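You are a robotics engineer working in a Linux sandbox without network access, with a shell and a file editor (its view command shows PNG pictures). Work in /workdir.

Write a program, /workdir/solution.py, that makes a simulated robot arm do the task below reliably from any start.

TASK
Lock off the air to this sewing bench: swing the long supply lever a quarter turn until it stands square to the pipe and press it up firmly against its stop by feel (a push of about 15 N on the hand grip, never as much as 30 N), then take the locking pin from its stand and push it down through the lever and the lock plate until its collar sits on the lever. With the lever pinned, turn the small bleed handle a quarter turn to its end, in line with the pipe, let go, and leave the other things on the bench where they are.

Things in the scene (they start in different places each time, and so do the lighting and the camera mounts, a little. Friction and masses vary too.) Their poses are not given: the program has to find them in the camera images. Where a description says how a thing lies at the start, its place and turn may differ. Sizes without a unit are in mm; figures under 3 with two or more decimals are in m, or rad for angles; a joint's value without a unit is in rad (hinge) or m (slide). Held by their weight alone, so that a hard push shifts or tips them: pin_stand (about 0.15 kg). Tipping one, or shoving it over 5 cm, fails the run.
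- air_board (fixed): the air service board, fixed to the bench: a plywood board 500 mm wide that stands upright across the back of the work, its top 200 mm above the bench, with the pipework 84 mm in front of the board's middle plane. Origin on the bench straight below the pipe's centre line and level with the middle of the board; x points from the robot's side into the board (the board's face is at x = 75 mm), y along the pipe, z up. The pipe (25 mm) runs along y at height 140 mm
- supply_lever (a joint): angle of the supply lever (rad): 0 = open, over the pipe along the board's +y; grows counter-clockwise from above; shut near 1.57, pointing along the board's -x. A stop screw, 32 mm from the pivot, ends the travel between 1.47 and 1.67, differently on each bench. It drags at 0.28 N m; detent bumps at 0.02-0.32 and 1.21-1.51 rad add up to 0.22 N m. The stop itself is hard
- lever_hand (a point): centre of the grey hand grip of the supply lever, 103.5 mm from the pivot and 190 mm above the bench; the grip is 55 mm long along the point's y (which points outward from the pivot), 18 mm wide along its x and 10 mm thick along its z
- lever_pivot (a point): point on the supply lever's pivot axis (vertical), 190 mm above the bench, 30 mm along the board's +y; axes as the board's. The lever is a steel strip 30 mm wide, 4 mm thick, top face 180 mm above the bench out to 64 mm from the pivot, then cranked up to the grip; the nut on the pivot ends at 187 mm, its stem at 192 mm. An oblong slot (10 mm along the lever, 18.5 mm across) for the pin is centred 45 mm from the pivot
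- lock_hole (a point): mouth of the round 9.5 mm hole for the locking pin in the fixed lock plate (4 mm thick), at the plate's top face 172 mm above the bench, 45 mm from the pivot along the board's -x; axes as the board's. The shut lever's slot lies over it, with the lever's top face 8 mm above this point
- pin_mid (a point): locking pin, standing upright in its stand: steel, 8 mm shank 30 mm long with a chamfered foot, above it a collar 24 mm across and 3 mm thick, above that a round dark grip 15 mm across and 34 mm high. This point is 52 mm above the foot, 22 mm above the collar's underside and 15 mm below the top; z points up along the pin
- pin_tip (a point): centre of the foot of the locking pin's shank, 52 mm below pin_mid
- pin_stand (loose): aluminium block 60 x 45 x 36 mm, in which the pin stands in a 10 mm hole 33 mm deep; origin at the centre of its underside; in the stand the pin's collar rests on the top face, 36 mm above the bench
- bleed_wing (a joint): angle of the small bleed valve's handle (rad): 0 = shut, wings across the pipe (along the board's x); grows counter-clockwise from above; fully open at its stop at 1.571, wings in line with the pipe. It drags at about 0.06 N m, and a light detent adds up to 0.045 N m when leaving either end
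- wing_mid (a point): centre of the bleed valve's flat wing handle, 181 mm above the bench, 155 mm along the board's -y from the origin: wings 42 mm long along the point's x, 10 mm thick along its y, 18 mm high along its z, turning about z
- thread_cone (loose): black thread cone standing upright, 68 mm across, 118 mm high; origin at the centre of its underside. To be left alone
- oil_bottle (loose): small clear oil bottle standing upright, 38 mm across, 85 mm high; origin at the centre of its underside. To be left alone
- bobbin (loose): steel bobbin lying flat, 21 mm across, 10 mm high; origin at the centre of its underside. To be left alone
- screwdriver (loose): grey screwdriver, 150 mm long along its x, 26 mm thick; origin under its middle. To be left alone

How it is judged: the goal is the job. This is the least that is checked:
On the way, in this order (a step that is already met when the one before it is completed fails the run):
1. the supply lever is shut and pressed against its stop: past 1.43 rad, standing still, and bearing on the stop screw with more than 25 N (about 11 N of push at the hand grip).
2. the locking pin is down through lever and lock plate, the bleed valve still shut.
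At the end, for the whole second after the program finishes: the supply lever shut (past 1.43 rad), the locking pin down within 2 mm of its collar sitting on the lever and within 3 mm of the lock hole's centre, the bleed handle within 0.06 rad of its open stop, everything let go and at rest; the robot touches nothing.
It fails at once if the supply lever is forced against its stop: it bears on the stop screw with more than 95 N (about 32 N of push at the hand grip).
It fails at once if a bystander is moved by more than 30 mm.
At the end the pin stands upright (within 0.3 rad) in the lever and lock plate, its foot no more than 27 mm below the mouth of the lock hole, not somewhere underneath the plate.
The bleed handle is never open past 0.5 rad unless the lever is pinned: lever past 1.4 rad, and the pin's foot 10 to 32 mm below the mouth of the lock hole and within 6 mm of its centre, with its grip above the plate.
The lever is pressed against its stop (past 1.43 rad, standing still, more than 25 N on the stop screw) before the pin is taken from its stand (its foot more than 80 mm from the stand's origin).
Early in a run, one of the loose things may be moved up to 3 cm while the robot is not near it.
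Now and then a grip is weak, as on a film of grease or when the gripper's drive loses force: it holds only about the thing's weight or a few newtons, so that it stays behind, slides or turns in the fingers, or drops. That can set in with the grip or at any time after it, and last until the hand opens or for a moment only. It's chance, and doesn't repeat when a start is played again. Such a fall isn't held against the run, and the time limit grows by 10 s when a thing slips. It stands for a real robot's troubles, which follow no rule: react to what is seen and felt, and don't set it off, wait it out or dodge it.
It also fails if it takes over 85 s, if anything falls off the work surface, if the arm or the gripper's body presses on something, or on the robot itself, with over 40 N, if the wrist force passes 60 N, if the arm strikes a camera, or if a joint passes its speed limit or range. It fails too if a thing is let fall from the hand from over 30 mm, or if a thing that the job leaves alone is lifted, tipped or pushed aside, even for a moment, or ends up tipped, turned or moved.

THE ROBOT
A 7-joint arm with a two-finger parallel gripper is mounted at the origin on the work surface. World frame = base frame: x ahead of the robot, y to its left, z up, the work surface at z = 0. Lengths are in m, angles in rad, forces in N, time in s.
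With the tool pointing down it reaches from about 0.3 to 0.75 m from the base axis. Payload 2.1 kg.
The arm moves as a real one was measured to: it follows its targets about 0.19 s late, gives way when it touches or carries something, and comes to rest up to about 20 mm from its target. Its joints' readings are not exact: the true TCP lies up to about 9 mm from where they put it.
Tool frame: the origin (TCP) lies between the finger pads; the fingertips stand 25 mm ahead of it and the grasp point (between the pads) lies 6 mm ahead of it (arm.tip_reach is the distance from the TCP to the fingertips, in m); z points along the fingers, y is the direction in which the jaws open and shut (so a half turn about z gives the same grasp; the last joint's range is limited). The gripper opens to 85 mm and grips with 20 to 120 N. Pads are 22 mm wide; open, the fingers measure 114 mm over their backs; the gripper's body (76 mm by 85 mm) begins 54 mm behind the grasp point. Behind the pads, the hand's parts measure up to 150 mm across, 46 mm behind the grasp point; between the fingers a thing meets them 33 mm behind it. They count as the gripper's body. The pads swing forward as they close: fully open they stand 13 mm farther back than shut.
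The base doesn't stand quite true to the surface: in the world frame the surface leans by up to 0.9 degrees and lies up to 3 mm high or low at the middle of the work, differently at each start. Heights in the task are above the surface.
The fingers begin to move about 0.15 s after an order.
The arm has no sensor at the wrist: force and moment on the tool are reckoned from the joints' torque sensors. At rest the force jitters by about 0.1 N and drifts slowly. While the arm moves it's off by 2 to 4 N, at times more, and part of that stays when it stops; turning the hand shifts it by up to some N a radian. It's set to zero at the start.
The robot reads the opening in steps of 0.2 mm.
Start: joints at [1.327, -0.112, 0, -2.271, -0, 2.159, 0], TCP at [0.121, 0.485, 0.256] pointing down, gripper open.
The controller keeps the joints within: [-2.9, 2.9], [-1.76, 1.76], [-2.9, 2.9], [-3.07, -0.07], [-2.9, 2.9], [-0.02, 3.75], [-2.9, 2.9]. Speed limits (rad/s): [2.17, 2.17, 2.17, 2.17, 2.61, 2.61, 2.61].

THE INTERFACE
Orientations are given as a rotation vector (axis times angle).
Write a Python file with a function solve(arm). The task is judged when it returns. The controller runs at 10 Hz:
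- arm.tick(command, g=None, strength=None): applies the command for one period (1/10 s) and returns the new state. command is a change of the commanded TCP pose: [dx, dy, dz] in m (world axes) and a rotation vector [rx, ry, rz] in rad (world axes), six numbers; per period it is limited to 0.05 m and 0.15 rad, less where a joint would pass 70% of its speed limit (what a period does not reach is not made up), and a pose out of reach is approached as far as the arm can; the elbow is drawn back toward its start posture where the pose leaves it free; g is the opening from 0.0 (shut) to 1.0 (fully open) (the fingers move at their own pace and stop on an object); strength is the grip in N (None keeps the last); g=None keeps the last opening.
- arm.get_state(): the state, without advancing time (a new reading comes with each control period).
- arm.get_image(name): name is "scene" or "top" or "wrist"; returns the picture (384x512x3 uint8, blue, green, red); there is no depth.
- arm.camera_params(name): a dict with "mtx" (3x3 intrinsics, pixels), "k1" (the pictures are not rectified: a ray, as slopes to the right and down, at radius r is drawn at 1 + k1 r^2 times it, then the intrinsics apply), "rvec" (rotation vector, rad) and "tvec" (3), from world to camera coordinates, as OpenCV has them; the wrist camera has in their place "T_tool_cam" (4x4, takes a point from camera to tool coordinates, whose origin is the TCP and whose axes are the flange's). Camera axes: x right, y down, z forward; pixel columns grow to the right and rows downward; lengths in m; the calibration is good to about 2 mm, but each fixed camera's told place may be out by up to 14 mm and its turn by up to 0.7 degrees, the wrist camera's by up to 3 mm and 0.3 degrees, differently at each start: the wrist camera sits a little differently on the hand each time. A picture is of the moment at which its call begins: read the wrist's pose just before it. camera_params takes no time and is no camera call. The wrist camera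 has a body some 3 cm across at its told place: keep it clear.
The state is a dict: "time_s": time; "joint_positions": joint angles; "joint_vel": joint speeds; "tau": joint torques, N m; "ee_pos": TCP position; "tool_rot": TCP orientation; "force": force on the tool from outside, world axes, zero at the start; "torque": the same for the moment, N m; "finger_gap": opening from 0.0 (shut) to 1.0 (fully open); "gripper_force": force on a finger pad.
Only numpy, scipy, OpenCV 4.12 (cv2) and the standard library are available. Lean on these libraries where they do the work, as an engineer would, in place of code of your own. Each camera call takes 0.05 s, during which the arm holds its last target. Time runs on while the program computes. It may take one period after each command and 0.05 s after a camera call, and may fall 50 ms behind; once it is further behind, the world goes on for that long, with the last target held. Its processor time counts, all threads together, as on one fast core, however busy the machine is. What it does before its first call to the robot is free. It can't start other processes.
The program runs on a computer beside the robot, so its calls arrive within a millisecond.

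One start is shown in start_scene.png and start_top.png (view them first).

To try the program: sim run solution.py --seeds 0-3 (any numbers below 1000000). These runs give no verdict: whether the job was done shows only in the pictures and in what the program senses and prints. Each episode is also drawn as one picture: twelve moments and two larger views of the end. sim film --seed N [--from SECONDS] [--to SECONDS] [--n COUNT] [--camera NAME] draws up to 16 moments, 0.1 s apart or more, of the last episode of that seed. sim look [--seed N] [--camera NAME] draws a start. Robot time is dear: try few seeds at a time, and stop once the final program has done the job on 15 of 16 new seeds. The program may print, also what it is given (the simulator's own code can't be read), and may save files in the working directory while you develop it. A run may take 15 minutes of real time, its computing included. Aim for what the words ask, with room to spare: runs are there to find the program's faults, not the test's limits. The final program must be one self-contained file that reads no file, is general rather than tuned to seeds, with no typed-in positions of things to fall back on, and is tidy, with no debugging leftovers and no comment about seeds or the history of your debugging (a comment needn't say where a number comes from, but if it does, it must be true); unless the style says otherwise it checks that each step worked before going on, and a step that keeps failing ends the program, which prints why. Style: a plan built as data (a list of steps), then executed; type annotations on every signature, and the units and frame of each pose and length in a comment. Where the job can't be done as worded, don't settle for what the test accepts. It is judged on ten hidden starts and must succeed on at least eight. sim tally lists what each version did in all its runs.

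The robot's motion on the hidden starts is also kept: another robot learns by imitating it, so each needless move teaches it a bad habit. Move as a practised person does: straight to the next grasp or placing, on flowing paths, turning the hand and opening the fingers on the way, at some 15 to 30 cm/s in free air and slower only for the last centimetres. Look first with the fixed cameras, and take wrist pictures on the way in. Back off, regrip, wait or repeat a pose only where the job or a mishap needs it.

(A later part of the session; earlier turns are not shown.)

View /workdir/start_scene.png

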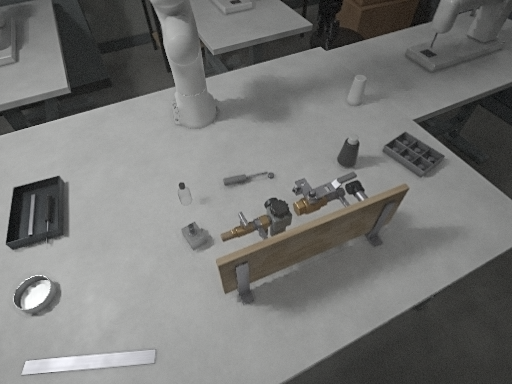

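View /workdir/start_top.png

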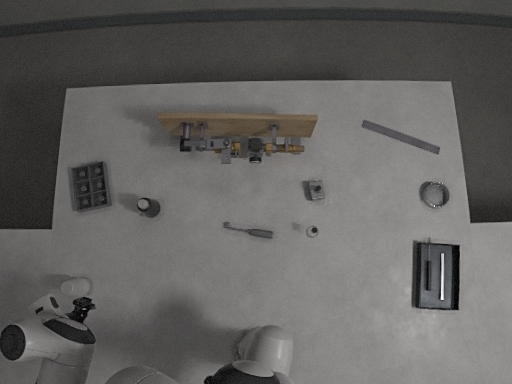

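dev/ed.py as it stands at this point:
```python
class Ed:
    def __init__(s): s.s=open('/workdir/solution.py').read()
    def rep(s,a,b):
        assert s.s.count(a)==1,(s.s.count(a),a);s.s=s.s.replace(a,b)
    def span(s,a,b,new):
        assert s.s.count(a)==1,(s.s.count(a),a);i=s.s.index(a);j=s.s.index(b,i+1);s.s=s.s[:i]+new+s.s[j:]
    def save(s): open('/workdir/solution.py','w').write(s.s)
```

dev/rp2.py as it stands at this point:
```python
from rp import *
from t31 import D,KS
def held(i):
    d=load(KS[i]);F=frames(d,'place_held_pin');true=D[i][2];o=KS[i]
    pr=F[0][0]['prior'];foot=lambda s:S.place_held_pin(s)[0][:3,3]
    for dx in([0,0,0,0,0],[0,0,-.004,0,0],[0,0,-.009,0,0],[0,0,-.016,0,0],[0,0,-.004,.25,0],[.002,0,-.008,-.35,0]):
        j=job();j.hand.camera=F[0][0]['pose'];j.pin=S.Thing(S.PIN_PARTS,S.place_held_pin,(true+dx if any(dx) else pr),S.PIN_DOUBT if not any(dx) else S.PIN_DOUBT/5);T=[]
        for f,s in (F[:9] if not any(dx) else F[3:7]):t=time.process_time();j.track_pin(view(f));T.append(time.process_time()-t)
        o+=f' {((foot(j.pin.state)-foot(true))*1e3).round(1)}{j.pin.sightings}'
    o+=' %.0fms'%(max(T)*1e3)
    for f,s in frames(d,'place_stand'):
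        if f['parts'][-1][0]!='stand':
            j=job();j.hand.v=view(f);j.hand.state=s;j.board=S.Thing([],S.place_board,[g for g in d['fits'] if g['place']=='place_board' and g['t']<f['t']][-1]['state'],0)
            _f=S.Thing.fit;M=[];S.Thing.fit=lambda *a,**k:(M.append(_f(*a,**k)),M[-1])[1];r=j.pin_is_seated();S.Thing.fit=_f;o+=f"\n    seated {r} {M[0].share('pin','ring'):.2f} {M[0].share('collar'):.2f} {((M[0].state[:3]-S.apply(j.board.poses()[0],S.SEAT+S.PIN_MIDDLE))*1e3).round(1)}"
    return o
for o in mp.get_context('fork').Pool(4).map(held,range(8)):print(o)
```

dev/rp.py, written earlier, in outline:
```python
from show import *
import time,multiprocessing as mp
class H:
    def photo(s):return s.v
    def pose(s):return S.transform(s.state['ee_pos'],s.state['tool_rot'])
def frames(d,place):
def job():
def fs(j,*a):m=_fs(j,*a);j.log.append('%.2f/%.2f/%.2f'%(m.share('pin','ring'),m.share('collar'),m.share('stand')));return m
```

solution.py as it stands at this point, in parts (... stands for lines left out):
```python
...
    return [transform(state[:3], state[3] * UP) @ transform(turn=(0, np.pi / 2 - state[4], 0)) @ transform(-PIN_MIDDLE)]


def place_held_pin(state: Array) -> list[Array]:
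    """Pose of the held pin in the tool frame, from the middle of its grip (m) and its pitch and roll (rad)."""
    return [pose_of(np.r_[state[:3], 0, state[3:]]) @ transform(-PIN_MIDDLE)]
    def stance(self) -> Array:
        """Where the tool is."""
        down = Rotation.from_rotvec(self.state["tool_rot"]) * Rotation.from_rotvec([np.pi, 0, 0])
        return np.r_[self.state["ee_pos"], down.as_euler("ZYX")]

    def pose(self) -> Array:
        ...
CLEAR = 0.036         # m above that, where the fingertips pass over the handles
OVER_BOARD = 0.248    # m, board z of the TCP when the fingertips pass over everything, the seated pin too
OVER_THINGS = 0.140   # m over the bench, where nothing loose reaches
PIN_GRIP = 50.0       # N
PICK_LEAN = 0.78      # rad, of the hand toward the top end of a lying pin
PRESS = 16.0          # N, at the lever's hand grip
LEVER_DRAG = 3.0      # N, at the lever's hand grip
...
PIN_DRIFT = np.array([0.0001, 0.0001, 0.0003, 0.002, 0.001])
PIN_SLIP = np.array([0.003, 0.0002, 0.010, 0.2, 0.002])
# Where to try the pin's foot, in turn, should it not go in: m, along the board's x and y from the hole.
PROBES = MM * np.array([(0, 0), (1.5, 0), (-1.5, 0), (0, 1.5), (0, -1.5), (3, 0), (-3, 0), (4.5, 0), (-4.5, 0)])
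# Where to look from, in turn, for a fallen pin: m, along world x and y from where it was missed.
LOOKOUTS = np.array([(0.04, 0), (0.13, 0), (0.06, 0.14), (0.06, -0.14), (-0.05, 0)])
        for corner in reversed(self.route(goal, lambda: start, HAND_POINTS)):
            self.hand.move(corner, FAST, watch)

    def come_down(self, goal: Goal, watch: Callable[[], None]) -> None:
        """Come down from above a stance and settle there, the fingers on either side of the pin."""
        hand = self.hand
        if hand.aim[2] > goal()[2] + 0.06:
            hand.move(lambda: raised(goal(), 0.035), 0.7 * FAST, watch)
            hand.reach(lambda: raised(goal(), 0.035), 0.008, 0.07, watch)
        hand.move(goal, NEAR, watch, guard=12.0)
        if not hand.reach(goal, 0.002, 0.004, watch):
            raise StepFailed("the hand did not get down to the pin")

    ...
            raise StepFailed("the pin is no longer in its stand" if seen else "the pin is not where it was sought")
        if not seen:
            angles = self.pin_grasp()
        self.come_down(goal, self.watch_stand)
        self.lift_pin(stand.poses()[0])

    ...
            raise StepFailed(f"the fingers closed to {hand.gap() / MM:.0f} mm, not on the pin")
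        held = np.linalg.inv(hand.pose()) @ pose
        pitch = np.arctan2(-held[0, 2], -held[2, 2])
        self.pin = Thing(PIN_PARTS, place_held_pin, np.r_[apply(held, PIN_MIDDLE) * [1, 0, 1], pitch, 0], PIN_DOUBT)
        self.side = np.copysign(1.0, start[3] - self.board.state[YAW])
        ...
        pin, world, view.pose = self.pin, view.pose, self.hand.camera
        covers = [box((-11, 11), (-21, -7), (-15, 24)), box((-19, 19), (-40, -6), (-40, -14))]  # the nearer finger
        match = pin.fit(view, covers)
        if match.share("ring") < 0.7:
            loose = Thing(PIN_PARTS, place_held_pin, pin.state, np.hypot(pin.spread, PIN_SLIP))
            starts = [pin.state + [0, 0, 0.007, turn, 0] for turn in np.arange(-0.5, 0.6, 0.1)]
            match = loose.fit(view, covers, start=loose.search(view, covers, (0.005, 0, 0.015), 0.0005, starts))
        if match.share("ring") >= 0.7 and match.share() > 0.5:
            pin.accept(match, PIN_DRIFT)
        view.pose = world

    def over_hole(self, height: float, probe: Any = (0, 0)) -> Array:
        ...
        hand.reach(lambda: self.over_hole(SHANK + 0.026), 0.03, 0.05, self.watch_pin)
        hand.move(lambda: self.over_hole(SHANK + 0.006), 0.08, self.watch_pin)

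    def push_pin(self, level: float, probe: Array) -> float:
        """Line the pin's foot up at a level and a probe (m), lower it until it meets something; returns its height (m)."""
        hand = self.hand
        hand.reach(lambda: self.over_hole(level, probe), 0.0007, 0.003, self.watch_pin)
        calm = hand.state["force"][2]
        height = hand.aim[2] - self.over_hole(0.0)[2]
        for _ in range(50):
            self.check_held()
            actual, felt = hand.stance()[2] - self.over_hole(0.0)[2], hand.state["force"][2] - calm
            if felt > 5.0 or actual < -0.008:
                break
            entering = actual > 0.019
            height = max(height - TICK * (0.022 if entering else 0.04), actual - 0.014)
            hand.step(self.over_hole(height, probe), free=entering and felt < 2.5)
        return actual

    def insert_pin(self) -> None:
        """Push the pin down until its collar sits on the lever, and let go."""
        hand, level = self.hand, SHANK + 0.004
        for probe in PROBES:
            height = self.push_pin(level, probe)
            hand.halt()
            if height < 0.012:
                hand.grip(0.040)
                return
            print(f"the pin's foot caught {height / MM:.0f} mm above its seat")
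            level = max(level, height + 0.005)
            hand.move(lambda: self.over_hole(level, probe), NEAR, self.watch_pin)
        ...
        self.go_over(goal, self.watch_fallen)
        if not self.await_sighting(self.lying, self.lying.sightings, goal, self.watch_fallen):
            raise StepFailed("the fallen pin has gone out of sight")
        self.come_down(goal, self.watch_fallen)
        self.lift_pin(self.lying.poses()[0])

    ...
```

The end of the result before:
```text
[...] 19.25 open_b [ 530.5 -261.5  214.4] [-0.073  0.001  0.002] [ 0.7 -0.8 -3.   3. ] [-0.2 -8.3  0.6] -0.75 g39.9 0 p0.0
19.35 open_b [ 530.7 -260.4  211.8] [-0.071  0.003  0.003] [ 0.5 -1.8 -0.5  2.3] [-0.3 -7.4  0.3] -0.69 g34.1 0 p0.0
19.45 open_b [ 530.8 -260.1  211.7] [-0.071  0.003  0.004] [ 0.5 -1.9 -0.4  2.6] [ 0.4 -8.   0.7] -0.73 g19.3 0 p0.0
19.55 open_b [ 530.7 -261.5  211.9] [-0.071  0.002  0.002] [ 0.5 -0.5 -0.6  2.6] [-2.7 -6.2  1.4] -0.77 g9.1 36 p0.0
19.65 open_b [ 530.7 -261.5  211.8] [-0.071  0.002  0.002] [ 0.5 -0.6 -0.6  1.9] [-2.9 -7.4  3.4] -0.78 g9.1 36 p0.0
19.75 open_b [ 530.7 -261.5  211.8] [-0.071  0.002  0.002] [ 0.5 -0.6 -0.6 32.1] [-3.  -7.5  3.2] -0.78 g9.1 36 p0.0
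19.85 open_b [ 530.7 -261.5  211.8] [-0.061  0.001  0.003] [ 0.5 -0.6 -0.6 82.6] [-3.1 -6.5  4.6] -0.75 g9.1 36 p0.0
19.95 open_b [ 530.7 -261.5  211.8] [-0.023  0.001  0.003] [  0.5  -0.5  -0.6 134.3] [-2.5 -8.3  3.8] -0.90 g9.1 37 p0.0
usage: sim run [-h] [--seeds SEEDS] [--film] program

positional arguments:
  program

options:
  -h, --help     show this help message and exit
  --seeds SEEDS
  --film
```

```bash
cd /workdir/dev && export OMP_NUM_THREADS=1 && cp ../solution.py v4.py && python3 - <<'E'
from ed import Ed
e=Ed()
e.span('''        if match.share("ring") < 0.7:
            loose''','''        view.pose = world''','''        if match.share() < 0.6 or match.share("ring") < 0.7:
            loose = Thing(PIN_PARTS, place_held_pin, pin.state, np.hypot(pin.spread, PIN_SLIP))
            starts = [pin.state + [0, 0, 0.007, turn, 0] for turn in np.arange(-0.5, 0.6, 0.1)]
            slipped = loose.fit(view, covers, start=loose.search(view, covers, (0.005, 0, 0.015), 0.0005, starts))
            if slipped.share("ring") >= 0.7 and slipped.share() > match.share() + 0.15:
                match = slipped
        if match.share() > 0.5:
            pin.accept(match, PIN_DRIFT)
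''')
e.span('''    def push_pin(self''','''    def insert_pin''','''    def push_pin(self, level: float, probe: Array) -> float:
        """Line the pin's foot up at a level and a probe (m) and push it down; returns the height (m) it stops at.

        Should the foot catch on a rim, it is worked round in a small circle, first the way the rim pushes it.
        """
        hand = self.hand
        hand.reach(lambda: self.over_hole(level, probe), 0.0007, 0.003, self.watch_pin)
        calm, height = hand.state["force"], hand.aim[2] - self.over_hole(0.0)[2]
        caught, bearing = 0, 0.0
        for _ in range(70):
            self.check_held()
            actual, felt = hand.stance()[2] - self.over_hole(0.0)[2], hand.state["force"] - calm
            if felt[2] > (5.0 if actual < SEATED else 14.0) or actual < -0.008 or caught > 16:
                break
            entering = actual > 0.019
            if felt[2] < 6.0:
                height = max(height - TICK * (0.022 if entering else 0.04), actual - 0.014)
            if entering and felt[2] > (2.0 if caught else 4.0):
                bearing = bearing + np.pi / 4 if caught else np.arctan2(felt[1], felt[0]) - np.pi / 8
                way, caught = np.array([np.cos(bearing), np.sin(bearing), 0]), caught + 1
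                hand.step(self.over_hole(height, probe + (0.002 + 0.0002 * caught) * way[:2]), False, 3.0 * way)
            else:
                hand.step(self.over_hole(height, probe), free=entering and felt[2] < 2.5)
        return actual

''')
e.rep("if height < 0.012:","if height < SEATED:")
e.rep('''PIN_GRIP = 50.0       # N
''','''SEATED = 0.012        # m over its seat, below which the pin's foot is well through the lock plate
PIN_GRIP = 50.0       # N
''')
e.rep("PROBES = MM * np.array([(0, 0), (1.5, 0), (-1.5, 0), (0, 1.5), (0, -1.5), (3, 0), (-3, 0), (4.5, 0), (-4.5, 0)])",
"PROBES = MM * np.array([(0, 0), (2.5, 0), (-2.5, 0), (0, 2.5), (0, -2.5), (5, 0), (-5, 0)])")
e.rep('''        return np.r_[self.state["ee_pos"], down.as_euler("ZYX")]''','''        (x, y, z), (yaw, pitch, roll) = self.state["ee_pos"], down.as_euler("ZYX")
        return np.array([x, y, z, wrapped(yaw, np.arctan2(y, x)), pitch, roll])''')
e.rep('''    def come_down(self, goal: Goal, watch: Callable[[], None]) -> None:
        """Come down from above a stance and settle there, the fingers on either side of the pin."""''','''    def come_down(self, goal: Goal, within: float, watch: Callable[[], None]) -> None:
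        """Come down from above a stance to within a distance (m) of it, the fingers on either side of the pin."""''')
e.rep("if not hand.reach(goal, 0.002, 0.004, watch):","if not hand.reach(goal, within, within + 0.002, watch):")
e.rep("self.come_down(goal, self.watch_stand)","self.come_down(goal, 0.002, self.watch_stand)")
e.rep("self.come_down(goal, self.watch_fallen)","self.come_down(goal, 0.004, self.watch_fallen)")
e.save()
E
python3 rp2.py; python3 - <<'E'
from rp import *
for k in ('7389','6285','3441'):
    d=load(k);F=frames(d,'place_held_pin');j=job();j.hand.camera=F[0][0]['pose'];j.pin=S.Thing(S.PIN_PARTS,S.place_held_pin,F[0][0]['prior'],S.PIN_DOUBT)
    print(k,'prior',(F[0][0]['prior']*1e3).round(1))
    for f,s in F[:28]:
        n=j.pin.sightings;j.track_pin(view(f));print('%.2f'%f['t'],(j.pin.state*1e3).round(1),(j.pin.poses()[0][:3,3]*1e3).round(1),j.pin.sightings-n,'%.2f'%f['share'])
E
python3 show.py 3441 t 14 50 | cut -c1-150 | awk 'NR%2==0' | grep pick | sed -n 15,200p
```

```text
9132 [-0.1 -0.  -0.3]8 [0.1 0.  0. ]4 [ 0.  0. -0.]4 [ 0.  0. -0.]4 [0. 0. 0.]4 [0.1 0.  0.2]4 45ms
3107 [-0.2 -0.  -0.1]9 [-0.   0.   0.2]4 [-0.  -0.   0.2]4 [-0.  -0.   0.1]4 [-0.  -0.   0.2]3 [0.  0.  0.4]3 40ms
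    seated True 0.87 0.40 [-0.8  0.7  0.7]
1126 [-0.2 -0.  -0.3]9 [ 0.  0. -0.]4 [-0.   0.  -0.1]4 [-0.   0.  -0.1]4 [ 0.  0. -0.]4 [0.  0.1 0.1]4 39ms
1202 [-0.3 -0.1 -0.9]9 [ 0.1 -0.  -0.1]4 [ 0.  -0.  -0.2]4 [ 0.  -0.  -0.2]4 [ 0.1 -0.  -0.1]4 [0.1 0.  0.1]4 41ms
3208 [1.6 0.8 4.7]9 [-0.1 -0.  -0.1]4 [-0.1 -0.1 -0.2]4 [-0.1 -0.1 -0.4]4 [-0.1 -0.1 -0.2]4 [-0. -0.  0.]4 39ms
    seated True 0.81 0.27 [-0.1  0.1 -0.2]
3454 [0.1 0.1 0.2]9 [-0.1 -0.  -0.1]4 [-0.1 -0.  -0.2]4 [-0.2 -0.1 -0.3]4 [-0.1 -0.  -0.2]4 [-0.1 -0.  -0. ]4 44ms
    seated True 0.84 0.24 [-0.3  0.9  0.1]
4201 [0.7 0.3 2. ]9 [0.1 0.  0.2]4 [0.  0.  0.1]4 [0.  0.  0.1]4 [0.1 0.  0.1]4 [0.1 0.1 0.3]4 42ms
    seated True 0.92 0.73 [-0.1  1.2  0.8]
3525 [0.2 0.1 0.7]9 [-0.  0.  0.]4 [-0.1  0.   0. ]4 [-0.1 -0.  -0. ]4 [0.  0.  0.1]3 [0.  0.  0.3]3 39ms
    seated True 0.80 0.54 [-0.4  0.5  0.6]
7389 prior [   6.1    0.    16.1 -194.5    0. ]
12.30 [   6.1    0.    16.1 -194.5    0. ] [-3.6  0.  65.1] 0 0.44
12.65 [   6.1    0.    16.1 -194.5    0. ] [-3.6  0.  65.1] 0 0.42
13.00 [   6.1    0.    16.1 -194.5    0. ] [-3.6  0.  65.1] 0 0.48
13.35 [   6.1    0.5   15.1 -197.    -3.3] [-3.6  0.7 64.1] 1 0.68
13.60 [   6.4    0.5   15.2 -199.2   -5.3] [-3.5  0.7 64.2] 1 0.72
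13.85 [   6.5    0.4   15.3 -200.4   -5.4] [-3.4  0.6 64.3] 1 0.76
14.10 [   6.5    0.4   15.3 -201.8   -6.6] [-3.5  0.7 64.3] 1 0.75
14.35 [   6.5    0.4   15.3 -202.5   -7.8] [-3.5  0.8 64.3] 1 0.68
14.60 [   6.5    0.4   15.3 -203.6   -8.6] [-3.6  0.8 64.3] 1 0.64
15.85 [   6.5    0.4   15.4 -203.9   -9.3] [-3.6  0.8 64.4] 1 0.57
16.10 [   6.5    0.4   15.4 -204.    -9.9] [-3.6  0.9 64.4] 1 0.52
16.35 [   6.5    0.4   15.5 -206.   -10.9] [-3.7  0.9 64.4] 1 0.49
16.60 [   6.4    0.4   15.7 -206.8  -11.3] [-3.9  1.  64.6] 1 0.40
16.85 [   6.3    0.4   15.8 -208.4  -11.6] [-4.   1.  64.7] 1 0.35
17.10 [   6.3    0.5   15.8 -209.8  -12. ] [-4.1  1.1 64.7] 1 0.40
17.35 [   6.4    0.4   15.7 -207.9  -11.6] [-3.9  1.  64.7] 1 0.43
17.60 [   6.4    0.4   15.7 -206.6  -10.8] [-3.8  0.9 64.7] 1 0.46
17.85 [   6.5    0.4   15.7 -204.5  -10.6] [-3.7  0.9 64.7] 1 0.39
18.10 [   6.5    0.3   15.8 -202.4  -10.3] [-3.6  0.8 64.8] 1 0.45
18.35 [   6.5    0.3   15.8 -201.1  -10.1] [-3.5  0.8 64.8] 1 0.44
18.60 [   6.5    0.3   15.9 -200.6   -9.9] [-3.5  0.8 64.9] 1 0.46
19.85 [   6.5    0.3   15.8 -199.1   -9.8] [-3.4  0.8 64.8] 1 0.39
20.10 [   6.5    0.3   15.9 -197.9  -10. ] [-3.3  0.8 64.9] 1 0.44
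20.35 [   6.5    0.3   15.9 -197.1  -10.1] [-3.3  0.9 64.9] 1 0.39
21.60 [   6.6    0.3   15.8 -195.9  -10.2] [-3.2  0.9 64.8] 1 0.46
21.85 [   6.5    0.4   15.9 -195.1  -10.4] [-3.1  0.9 64.9] 1 0.43
22.10 [   6.5    0.4   15.9 -194.3  -10.6] [-3.1  0.9 65. ] 1 0.46
22.35 [   6.5    0.4   15.9 -194.2  -10.5] [-3.1  0.9 65. ] 1 0.53
6285 prior [   7.1    0.    16.3 -186.5    0. ]
12.10 [   7.1    0.    16.3 -186.5    0. ] [-2.2  0.  65.4] 0 0.47
12.45 [   8.     0.4   15.  -189.6   -3.1] [-1.4  0.6 64.1] 1 0.67
12.80 [   8.     0.5   14.9 -189.6   -4.5] [-1.4  0.7 64. ] 1 0.69
13.05 [   8.1    0.5   15.  -188.9   -5.2] [-1.3  0.8 64.1] 1 0.73
13.30 [   8.1    0.5   15.1 -188.9   -5.2] [-1.3  0.7 64.2] 1 0.69
13.55 [   8.1    0.5   15.1 -188.3   -5.5] [-1.3  0.7 64.3] 1 0.62
13.80 [   8.1    0.5   15.2 -188.3   -6.1] [-1.3  0.8 64.3] 1 0.64
14.05 [   8.1    0.5   15.2 -188.8   -6.5] [-1.3  0.8 64.3] 1 0.71
14.30 [   8.1    0.5   15.2 -188.3   -6.8] [-1.2  0.8 64.3] 1 0.66
14.55 [   8.1    0.5   15.2 -187.7   -7.2] [-1.2  0.8 64.3] 1 0.67
14.80 [   8.1    0.5   15.2 -187.8   -7.4] [-1.2  0.8 64.3] 1 0.67
3441 prior [-1.3 -0.  15.  -6.   0. ]
12.35 [-1.2  0.3 13.6 -9.4 -0.1] [-1.6  0.3 63.6] 1 0.63
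12.70 [-1.3  0.4 13.4 -8.8 -0.9] [-1.7  0.5 63.4] 1 0.69
41.58 [-1.3  0.4 13.4 -8.8 -0.9] [-1.7  0.5 63.4] 0 0.59
41.92 [-1.3  0.4 13.4 -8.8 -0.9] [-1.7  0.5 63.4] 0 0.81
17.78 pick_u [ 508.8 -279.8   28.7] [ 0.643 -0.001  0.005] [ 2.6 -1.3 -3.6  0.6] [-4.7  0.9  7. ] 0.09 g34.1 4 p0.0
18.03 pick_u [ 508.9 -279.8   28.7] [ 0.642 -0.001  0.004] [ 2.5 -1.3 -3.6  1.7] [-4.2  0.6  4.6] 0.10 g34.1 2 p0.0
18.28 pick_u [ 508.9 -279.7   28.7] [ 0.641 -0.     0.004] [ 2.5 -1.4 -3.6  2.8] [-4.   0.7  5. ] 0.08 g34.1 3 p0.0
18.53 pick_u [ 508.9 -279.7   28.7] [0.643 0.001 0.004] [ 2.5 -1.4 -3.6  0.8] [-4.2  0.6  4.5] 0.09 g34.1 3 p0.0
18.78 pick_u [ 508.9 -279.7   28.7] [0.643 0.001 0.004] [ 2.5 -1.4 -3.6  0.9] [-3.9  0.6  4.6] 0.09 g34.1 3 p0.0
19.03 pick_u [ 508.9 -279.7   28.7] [0.643 0.001 0.004] [ 2.5 -1.4 -3.6  0.8] [-4.5  0.4  4.8] 0.11 g34.1 3 p0.0
19.28 pick_u [ 508.9 -279.8   28.7] [0.643 0.001 0.003] [ 2.5 -1.4 -3.6  0.8] [-4.7  0.8  4.9] 0.11 g34.1 3 p0.0
19.53 pick_u [ 508.9 -279.7   28.7] [0.643 0.001 0.003] [ 2.5 -1.4 -3.6  0.7] [-4.8  0.7  4.8] 0.10 g34.1 3 p0.0
19.78 pick_u [ 508.9 -279.7   28.7] [0.643 0.001 0.003] [ 2.5 -1.4 -3.6  0.6] [-4.8  1.1  5.2] 0.08 g34.1 3 p0.0
20.23 pick_u [ 509.  -279.8   29.1] [0.643 0.001 0.003] [-0.1  0.1 19.1  0.1] [-1.7 -0.8 -0.7] 0.12 g48.0 0 p0.0
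20.43 pick_u [ 508.8 -279.5   44. ] [0.641 0.001 0.009] [ 0.1 -0.2 49.7  1.6] [-2.3 -1.  -1.5] 0.20 g76.2 0 p0.0
20.63 pick_u [ 509.7 -280.7   89.1] [0.642 0.005 0.012] [-0.8  0.9 56.6  1.5] [-2.3 -1.6 -1.6] 0.19 g85.1 0 p0.0
20.83 pick_u [ 509.3 -280.   147.8] [0.641 0.    0.011] [-0.4  0.2 49.9  2. ] [-2.3 -1.5  0.1] 0.18 g85.1 0 p0.0
21.03 pick_u [ 509.5 -280.4  202.8] [0.641 0.001 0.008] [  1.5   0.7  34.4 -28.2] [-1.4 -0.8  0. ] 0.11 g85.1 0 p0.0
21.23 pick_u [ 511.8 -281.2  242.4] [ 0.593 -0.001  0.002] [   9.7    1.5    8.3 -130.1] [-3.6 -0.9  1.4] 0.26 g85.1 0 p0.0
21.43 pick_u [ 521.4 -278.3  255.5] [ 0.437 -0.003 -0.001] [  16.4   -1.4   -4.8 -207.3] [-3.8 -1.5 -0.4] 0.28 g85.1 0 p0.0
21.63 pick_u [ 536.2 -275.9  254. ] [ 0.236 -0.005 -0.002] [  11.1   -3.8   -3.3 -141.3] [-2.5  0.4 -0.8] 0.19 g85.1 0 p0.0
21.83 pick_u [ 546.3 -278.7  250.6] [ 0.111 -0.003 -0.002] [  2.7  -1.    0.  -39.7] [-2.9 -2.3  0.3] 0.18 g85.1 0 p0.0
22.20 pick_u [ 548.5 -281.4  250.2] [ 0.075 -0.003 -0.002] [ 0.4  1.6  0.4 -3.2] [-2.9 -1.1  0.7] 0.19 g85.1 0 p0.0
22.40 pick_u [ 549.  -280.   250.2] [ 0.073 -0.003 -0.001] [-0.1  0.2  0.4 -1.6] [-2.4 -0.9  0. ] 0.15 g85.1 0 p0.0
22.71 pick_u [ 548.6 -280.5  250.8] [ 0.072 -0.001 -0.001] [ 0.3  0.8 -0.2 -0.3] [-2.7 -1.1  0.3] 0.17 g85.1 0 p0.0
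22.96 pick_u [ 548.  -280.1  249.4] [ 0.095 -0.    -0.   ] [ -8.6  -1.4 -19.  118.5] [-1.2 -1.7  0.8] 0.06 g58.8 0 p0.0
23.21 pick_u [ 538.7 -281.6  225.6] [ 0.266 -0.003 -0.003] [-19.8  -3.4 -38.3 213.9] [-1.8 -0.6 -0.1] 0.15 g34.1 0 p0.0
23.46 pick_u [ 513.7 -288.1  184.8] [ 0.489 -0.001 -0.   ] [ -3.8   2.7 -17.2  72. ] [-1.9 -2.  -0.5] 0.16 g34.1 0 p0.0
23.71 pick_u [ 506.5 -284.7  163. ] [0.547 0.002 0.006] [  3.8   0.2 -17.9  24.6] [-1.6 -0.6  0.7] 0.11 g34.1 0 p0.0
23.96 pick_u [ 510.1 -282.2  139.8] [ 0.584 -0.001  0.001] [  1.6  -0.9 -38.   39.8] [-1.2 -1.4  1.4] 0.13 g34.1 0 p0.0
24.21 pick_u [ 509.  -282.    95.4] [0.627 0.002 0.001] [  1.6  -0.9 -28.5   5.6] [-1.9 -1.8  0.1] 0.19 g34.1 0 p0.0
24.46 pick_u [ 507.2 -282.    59.3] [0.628 0.003 0.005] [  5.5   1.5 -18.2  -3. ] [-1.7 -1.2 -0.7] 0.13 g34.1 0 p0.0
24.71 pick_u [ 509.  -277.7   37.2] [0.632 0.002 0.006] [ 6.6 -0.2 -8.1 -2.5] [-2.4 -1.2  0.4] 0.20 g34.1 0 p0.0
24.96 pick_u [ 512.1 -277.    29.2] [0.629 0.001 0.005] [ 3.8 -0.6 -1.   0.5] [-1.5 -0.8 -0.2] 0.10 g34.1 0 p0.0
25.21 pick_u [ 513.2 -276.5   29.3] [0.631 0.001 0.004] [ 2.7 -1.2 -1.2 -1.3] [-1.3 -1.4 -0.6] 0.13 g34.1 0 p0.0
25.46 pick_u [ 513.4 -276.4   28.8] [0.629 0.001 0.004] [ 2.5 -1.2 -0.7  1.1] [-2.7  0.1  1.2] 0.13 g34.1 1 p0.0
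25.71 pick_u [ 513.4 -276.4   28.8] [0.629 0.001 0.004] [ 2.5 -1.2 -0.7  1.1] [-3.   0.2  1.3] 0.13 g34.1 1 p0.0
25.96 pick_u [ 513.4 -276.4   28.8] [0.629 0.001 0.004] [ 2.5 -1.2 -0.7  1. ] [-3.8  0.2  1.6] 0.13 g34.1 1 p0.0
26.21 pick_u [ 513.4 -276.4   28.8] [0.629 0.001 0.004] [ 2.5 -1.2 -0.7  1. ] [-4.3  0.4  2.1] 0.14 g34.1 1 p0.0
26.46 pick_u [ 513.4 -276.4   28.8] [0.629 0.001 0.004] [ 2.4 -1.2 -0.7  1. ] [-4.9  0.4  2.8] 0.16 g34.1 2 p0.0
26.71 pick_u [ 513.4 -276.4   28.8] [0.629 0.001 0.004] [ 2.4 -1.2 -0.7  1. ] [-5.2  0.6  3. ] 0.16 g34.1 2 p0.0
26.96 pick_u [ 513.4 -276.4   28.8] [0.629 0.001 0.004] [ 2.4 -1.2 -0.7  1. ] [-5.1  0.5  3.1] 0.14 g34.1 2 p0.0
27.41 pick_u [ 513.6 -276.5   29.2] [0.629 0.001 0.003] [-0.1  0.1 19.1  0. ] [-2.6 -1.3 -1. ] 0.18 g48.0 0 p0.0
27.61 pick_u [ 513.5 -276.5   44.1] [0.627 0.003 0.008] [-0.   0.1 49.7  1.5] [-1.9 -1.2 -1.8] 0.15 g76.2 0 p0.0
27.81 pick_u [ 514.3 -277.1   89.1] [0.626 0.004 0.012] [-0.9  0.7 56.7  2.3] [-1.2 -0.6 -2.2] 0.10 g85.1 0 p0.0
28.01 pick_u [ 513.7 -276.9  147.9] [0.627 0.003 0.01 ] [-0.2  0.4 49.9  1.3] [-1.4 -1.6 -0.7] 0.13 g85.1 0 p0.0
28.21 pick_u [ 514.2 -276.9  202.9] [0.627 0.    0.008] [  1.4   0.4  34.3 -28.6] [-1.5 -1.3 -0.5] 0.13 g85.1 0 p0.0
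28.41 pick_u [ 516.5 -277.9  242.4] [ 0.579 -0.002  0.002] [   9.9    1.5    8.2 -130.8] [-2.9 -1.2  0.5] 0.22 g85.1 0 p0.0
28.61 pick_u [ 525.8 -275.8  255.5] [ 0.423 -0.004 -0.001] [  17.    -0.6   -4.9 -203.6] [-1.4 -1.2  0.3] 0.09 g85.1 0 p0.0
28.81 pick_u [ 541.6 -271.7  253.9] [ 0.227 -0.006 -0.001] [  10.5   -4.8   -3.3 -136.1] [-2.5 -0.9 -0.4] 0.18 g85.1 0 p0.0
29.01 pick_u [ 551.4 -274.8  250.5] [ 0.11  -0.004 -0.001] [  2.   -1.7   0.1 -38.4] [-3.9 -0.5  0. ] 0.27 g85.1 0 p0.0
29.26 pick_u [ 553.5 -276.9  249.8] [ 0.078 -0.004 -0.002] [-0.1  0.5  0.8 -7. ] [-3.3 -0.3 -0.6] 0.22 g85.1 0 p0.0
29.46 pick_u [ 553.7 -276.   250.3] [ 0.076 -0.003 -0.001] [-0.3 -0.4  0.4 -4.8] [-3.3 -0.1 -0.6] 0.24 g85.1 0 p0.0
29.88 pick_u [ 552.9 -277.6  250.9] [ 0.072 -0.002 -0.001] [ 0.5  1.2 -0.2 -1. ] [-2.6 -0.1  0.3] 0.19 g85.1 0 p0.0
30.12 pick_u [ 552.5 -276.8  249.5] [ 0.097 -0.    -0.   ] [ -9.7  -2.2 -19.2 116.8] [-2.4 -1.1  1.3] 0.16 g58.8 0 p0.0
30.38 pick_u [ 542.3 -280.   225.6] [ 0.266 -0.002 -0.002] [-20.6  -4.2 -35.7 229.7] [-1.7 -0.7  0.2] 0.16 g34.1 0 p0.0
30.62 pick_u [ 517.  -288.6  186.4] [0.505 0.    0.   ] [ -6.4   3.2 -17.8  77.3] [-1.4 -1.5 -0.3] 0.13 g34.1 0 p0.0
30.88 pick_u [ 506.4 -286.4  163.7] [0.564 0.002 0.006] [  3.9   2.1 -18.6  13.9] [-2.  -1.5  0.8] 0.16 g34.1 0 p0.0
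31.12 pick_u [ 509.6 -282.2  139.8] [ 0.585 -0.     0.001] [  0.6  -2.1 -37.9  38.5] [-1.8 -0.8  1.9] 0.18 g34.1 0 p0.0
31.38 pick_u [ 507.7 -282.4   95.4] [0.634 0.    0.002] [  1.6  -2.1 -28.   25.7] [-1.1 -0.7 -0.6] 0.10 g34.1 0 p0.0
31.62 pick_u [ 505.7 -283.2   60. ] [0.654 0.002 0.006] [  6.5   2.1 -17.9  -5.2] [-0.8 -0.7 -0.1] 0.05 g34.1 0 p0.0
31.88 pick_u [ 508.4 -278.1   38.5] [0.647 0.002 0.006] [  6.7   0.1  -8.  -15.8] [-0.7 -0.2 -1.1] 0.05 g34.1 0 p0.0
32.12 pick_u [ 510.8 -277.7   28.8] [0.634 0.002 0.007] [ 4.5 -0.   0.7 -3.9] [-7.2 -0.3  8.5] 0.19 g34.1 5 p0.0
32.38 pick_u [ 513.  -276.8   29.7] [0.635 0.001 0.005] [ 2.3 -0.9 -0.3 -4.9] [-2.3 -1.1  0.4] 0.20 g34.1 0 p0.0
32.62 pick_u [ 513.2 -276.8   29.4] [0.632 0.    0.004] [ 2.1 -0.9  0.1 -1.8] [-1.7 -0.9 -0.7] 0.13 g34.1 0 p0.0
32.88 pick_u [ 513.5 -277.    28.9] [0.632 0.    0.004] [ 1.8 -0.8  0.5 -1.8] [-1.8 -0.2 -0.5] 0.13 g34.1 0 p0.0
33.12 pick_u [ 514.4 -277.5   29.2] [ 0.631 -0.001  0.002] [ 0.9 -0.2  0.3 -0.9] [-1.1 -1.7  1.8] 0.12 g28.2 1 p0.0
33.33 pick_u [ 515.2 -278.1   29.8] [ 0.631 -0.001  0.   ] [ 0.1  0.4 -0.3 -0.7] [-1.3 -1.5  0.9] 0.14 g12.8 50 p0.0
33.52 pick_u [ 515.2 -278.1   29.8] [ 0.631 -0.001  0.   ] [ 0.1  0.4  1.2 -0.8] [-1.7 -1.2  0.8] 0.13 g12.8 50 p0.0
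33.73 pick_u [ 515.  -278.    30.4] [ 0.631 -0.001  0.002] [ 0.3  0.2 10.6 -0.7] [-1.2 -1.6 -2. ] 0.13 g12.8 50 p0.0
33.92 pick_u [ 514.5 -277.8   38.3] [0.631 0.002 0.006] [ 0.8  0.1 30.1 -0.8] [-2.1 -0.7 -2. ] 0.15 g12.8 50 p0.0
34.12 pick_u [ 514.8 -278.2   65.1] [0.629 0.004 0.009] [ 0.5  0.4 48.4  0.6] [-2.5 -0.5 -2.2] 0.18 g12.8 50 p0.0
34.33 pick_u [ 514.6 -277.9  111.7] [0.627 0.003 0.011] [ 0.7  0.2 53.7  3.4] [-1.9 -1.1 -1.4] 0.16 g12.8 50 p0.0
34.52 pick_u [ 514.6 -277.8  168. ] [0.627 0.002 0.01 ] [ 0.7  0.1 48.   2.9] [-1.1 -1.5 -0.9] 0.10 g12.8 50 p0.0
34.73 pick_u [ 515.9 -278.6  220. ] [0.63  0.001 0.006] [-0.6 -1.8 19.7 22.6] [-1.8 -1.7 -1. ] 0.18 g12.8 50 p0.0
34.92 pick_u [ 515.8 -280.6  242.5] [ 0.671 -0.004 -0.005] [ -0.6 -13.5 -27.3  93.7] [-1.   0.1  1.6] 0.11 g12.8 50 p0.0
35.12 pick_u [ 511.7 -293.7  219.3] [ 0.784 -0.003 -0.001] [  3.3 -17.1 -44.7 117.5] [-2.4 -0.6  0.9] 0.18 g12.8 50 p0.0
35.33 pick_u [ 510.6 -311.2  173.6] [ 0.897 -0.002  0.005] [  4.3  -5.3 -34.2  51.7] [-1.  -1.5 -1.9] 0.08 g12.8 50 p0.0
35.52 pick_u [ 512.8 -315.   132.6] [ 0.933 -0.002  0.009] [  2.2  -1.5 -29.6  16.2] [-0.3 -0.9 -1. ] 0.08 g12.8 50 p0.0
35.73 pick_u [ 512.3 -314.9   98.1] [ 0.94  -0.001  0.009] [  2.6  -1.6 -27.8   9.4] [-1.6 -1.  -0.7] 0.15 g12.8 50 p0.0
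35.92 pick_u [ 511.7 -314.5   67.4] [ 0.948 -0.001  0.01 ] [  3.2  -2.  -16.3   1.2] [-1.7 -1.4 -1.1] 0.16 g12.8 50 p0.0
36.12 pick_u [ 510.8 -313.9   47.3] [ 0.948 -0.001  0.012] [ 4.1 -2.6 -6.5  1.3] [-1.3 -0.7 -0.9] 0.10 g12.8 50 p0.0
36.33 pick_u [ 511.3 -314.2   38. ] [ 0.948 -0.001  0.012] [ 3.6 -2.3 -5.6  1.3] [-0.6 -1.1 -0.6] 0.08 g12.8 50 p0.0
36.52 pick_u [ 511.5 -314.3   31.2] [ 0.948 -0.001  0.012] [ 3.4 -2.2 -1.8  1.3] [-1.6 -1.  -1.5] 0.13 g12.8 50 p0.0
36.73 pick_u [ 512.3 -314.7   30.5] [ 0.948 -0.001  0.01 ] [ 2.6 -1.7 -1.   0.7] [-1.1 -0.2  0.2] 0.07 g12.8 50 p0.0
36.92 pick_u [ 512.3 -314.7   30.4] [ 0.948 -0.001  0.01 ] [ 2.6 -1.7 -0.9  0.7] [-1.7 -0.5 -0.1] 0.11 g33.0 0 p0.0
37.12 pick_u [ 512.6 -314.9   30.8] [ 0.948 -0.001  0.009] [ 2.3 -1.6 18.2  0.7] [-2.2 -0.7 -0.9] 0.14 g34.1 0 p0.0
37.33 pick_u [ 513.4 -315.4   45.3] [ 0.948 -0.001  0.011] [ 1.6 -1.1 49.2  0.7] [-0.9 -1.  -2. ] 0.08 g34.1 0 p0.0
37.52 pick_u [ 515.2 -316.6   90.4] [ 0.948 -0.     0.014] [-0.2  0.1 56.   0.5] [-0.9 -0.9 -1.1] 0.10 g34.1 0 p0.0
37.73 pick_u [ 514.7 -316.4  149.3] [ 0.948 -0.     0.012] [ 0.3 -0.1 49.2  0.4] [-1.5 -0.3 -0.3] 0.08 g34.1 0 p0.0
37.92 pick_u [ 514.8 -316.6  204.2] [0.949 0.    0.01 ] [ 0.1  0.1 33.4  0.4] [-2.2 -0.8 -0.5] 0.18 g34.1 0 p0.0
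38.17 pick_u [ 513.1 -317.8  244.7] [0.949 0.024 0.005] [ 2.4  2.4 -9.3 -5.7] [-2.6 -2.4  1.3] 0.19 g34.1 0 p0.0
38.42 pick_u [ 514.2 -315.5  234.7] [ 0.937  0.189 -0.006] [  2.1   1.8 -29.6   4.2] [-1.3 -0.7  1.7] 0.10 g34.1 0 p0.0
38.67 pick_u [ 512.1 -306.2  197.4] [0.945 0.454 0.005] [  5.5  -6.4 -21.1   8.8] [-1.8 -0.7 -0.3] 0.16 g34.1 0 p0.0
38.92 pick_u [ 511.6 -304.3  170.3] [0.957 0.702 0.025] [  7.8  -7.9  -2.9 -42.3] [-2.4 -0.4  0.3] 0.24 g34.1 0 p0.0
39.17 pick_u [ 519.6 -307.2  156.2] [0.914 0.769 0.005] [  1.2  -5.2 -10.4 -23.1] [-0.6  0.4 -0.2] 0.19 g34.1 0 p0.0
39.42 pick_u [ 518.9 -313.9  140.5] [ 0.886  0.771 -0.005] [  2.6   1.7 -37.8   4.9] [-2.1 -1.6  2. ] 0.27 g34.1 0 p0.0
39.67 pick_u [ 519.6 -310.9   95. ] [ 0.898  0.771 -0.   ] [  1.5  -3.4 -27.   38. ] [-1.3 -0.1  0.6] 0.18 g34.1 0 p0.0
39.92 pick_u [ 518.8 -313.6   57.5] [0.939 0.775 0.004] [  1.7   1.  -15.6  12.3] [-1.1 -1.4 -0.2] 0.16 g34.1 0 p0.0
40.17 pick_u [ 517.2 -310.5   36.1] [0.944 0.774 0.003] [ 2.5  2.1 -7.   1.9] [-0.4 -1.1 -0.1] 0.04 g34.1 0 p0.0
40.42 pick_u [ 516.8 -307.2   28.4] [0.946 0.777 0.004] [2.7 0.4 0.8 5.1] [-2.  -0.8  1.5] 0.03 g34.1 0 p0.0
40.67 pick_u [ 519.3 -305.9   29.2] [ 0.946  0.778 -0.003] [0.5 0.  1.6 1.8] [ 0.1 -0.  -0.6] 0.01 g34.1 0 p0.0
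40.88 pick_u [ 518.4 -306.6   29.9] [ 0.943  0.777 -0.   ] [1.5 1.  1.6 2.8] [-1.8 -2.   0.6] 0.12 g13.5 27 p0.0
41.08 pick_u [ 518.2 -305.5   30.4] [0.942 0.776 0.002] [ 1.6 -0.1  1.2  4.1] [-1.9 -1.   0.2] 0.19 g12.6 50 p0.0
41.27 pick_u [ 518.2 -305.8   30.9] [0.945 0.775 0.006] [1.7 0.2 5.6 0.5] [-1.1 -1.2  0.4] 0.23 g12.6 50 p0.0
41.48 pick_u [ 519.3 -306.1   34.7] [0.947 0.776 0.006] [ 0.6  0.4 19.6 -1.6] [-1.9 -1.3 -0.7] 0.20 g12.6 50 p0.0
```

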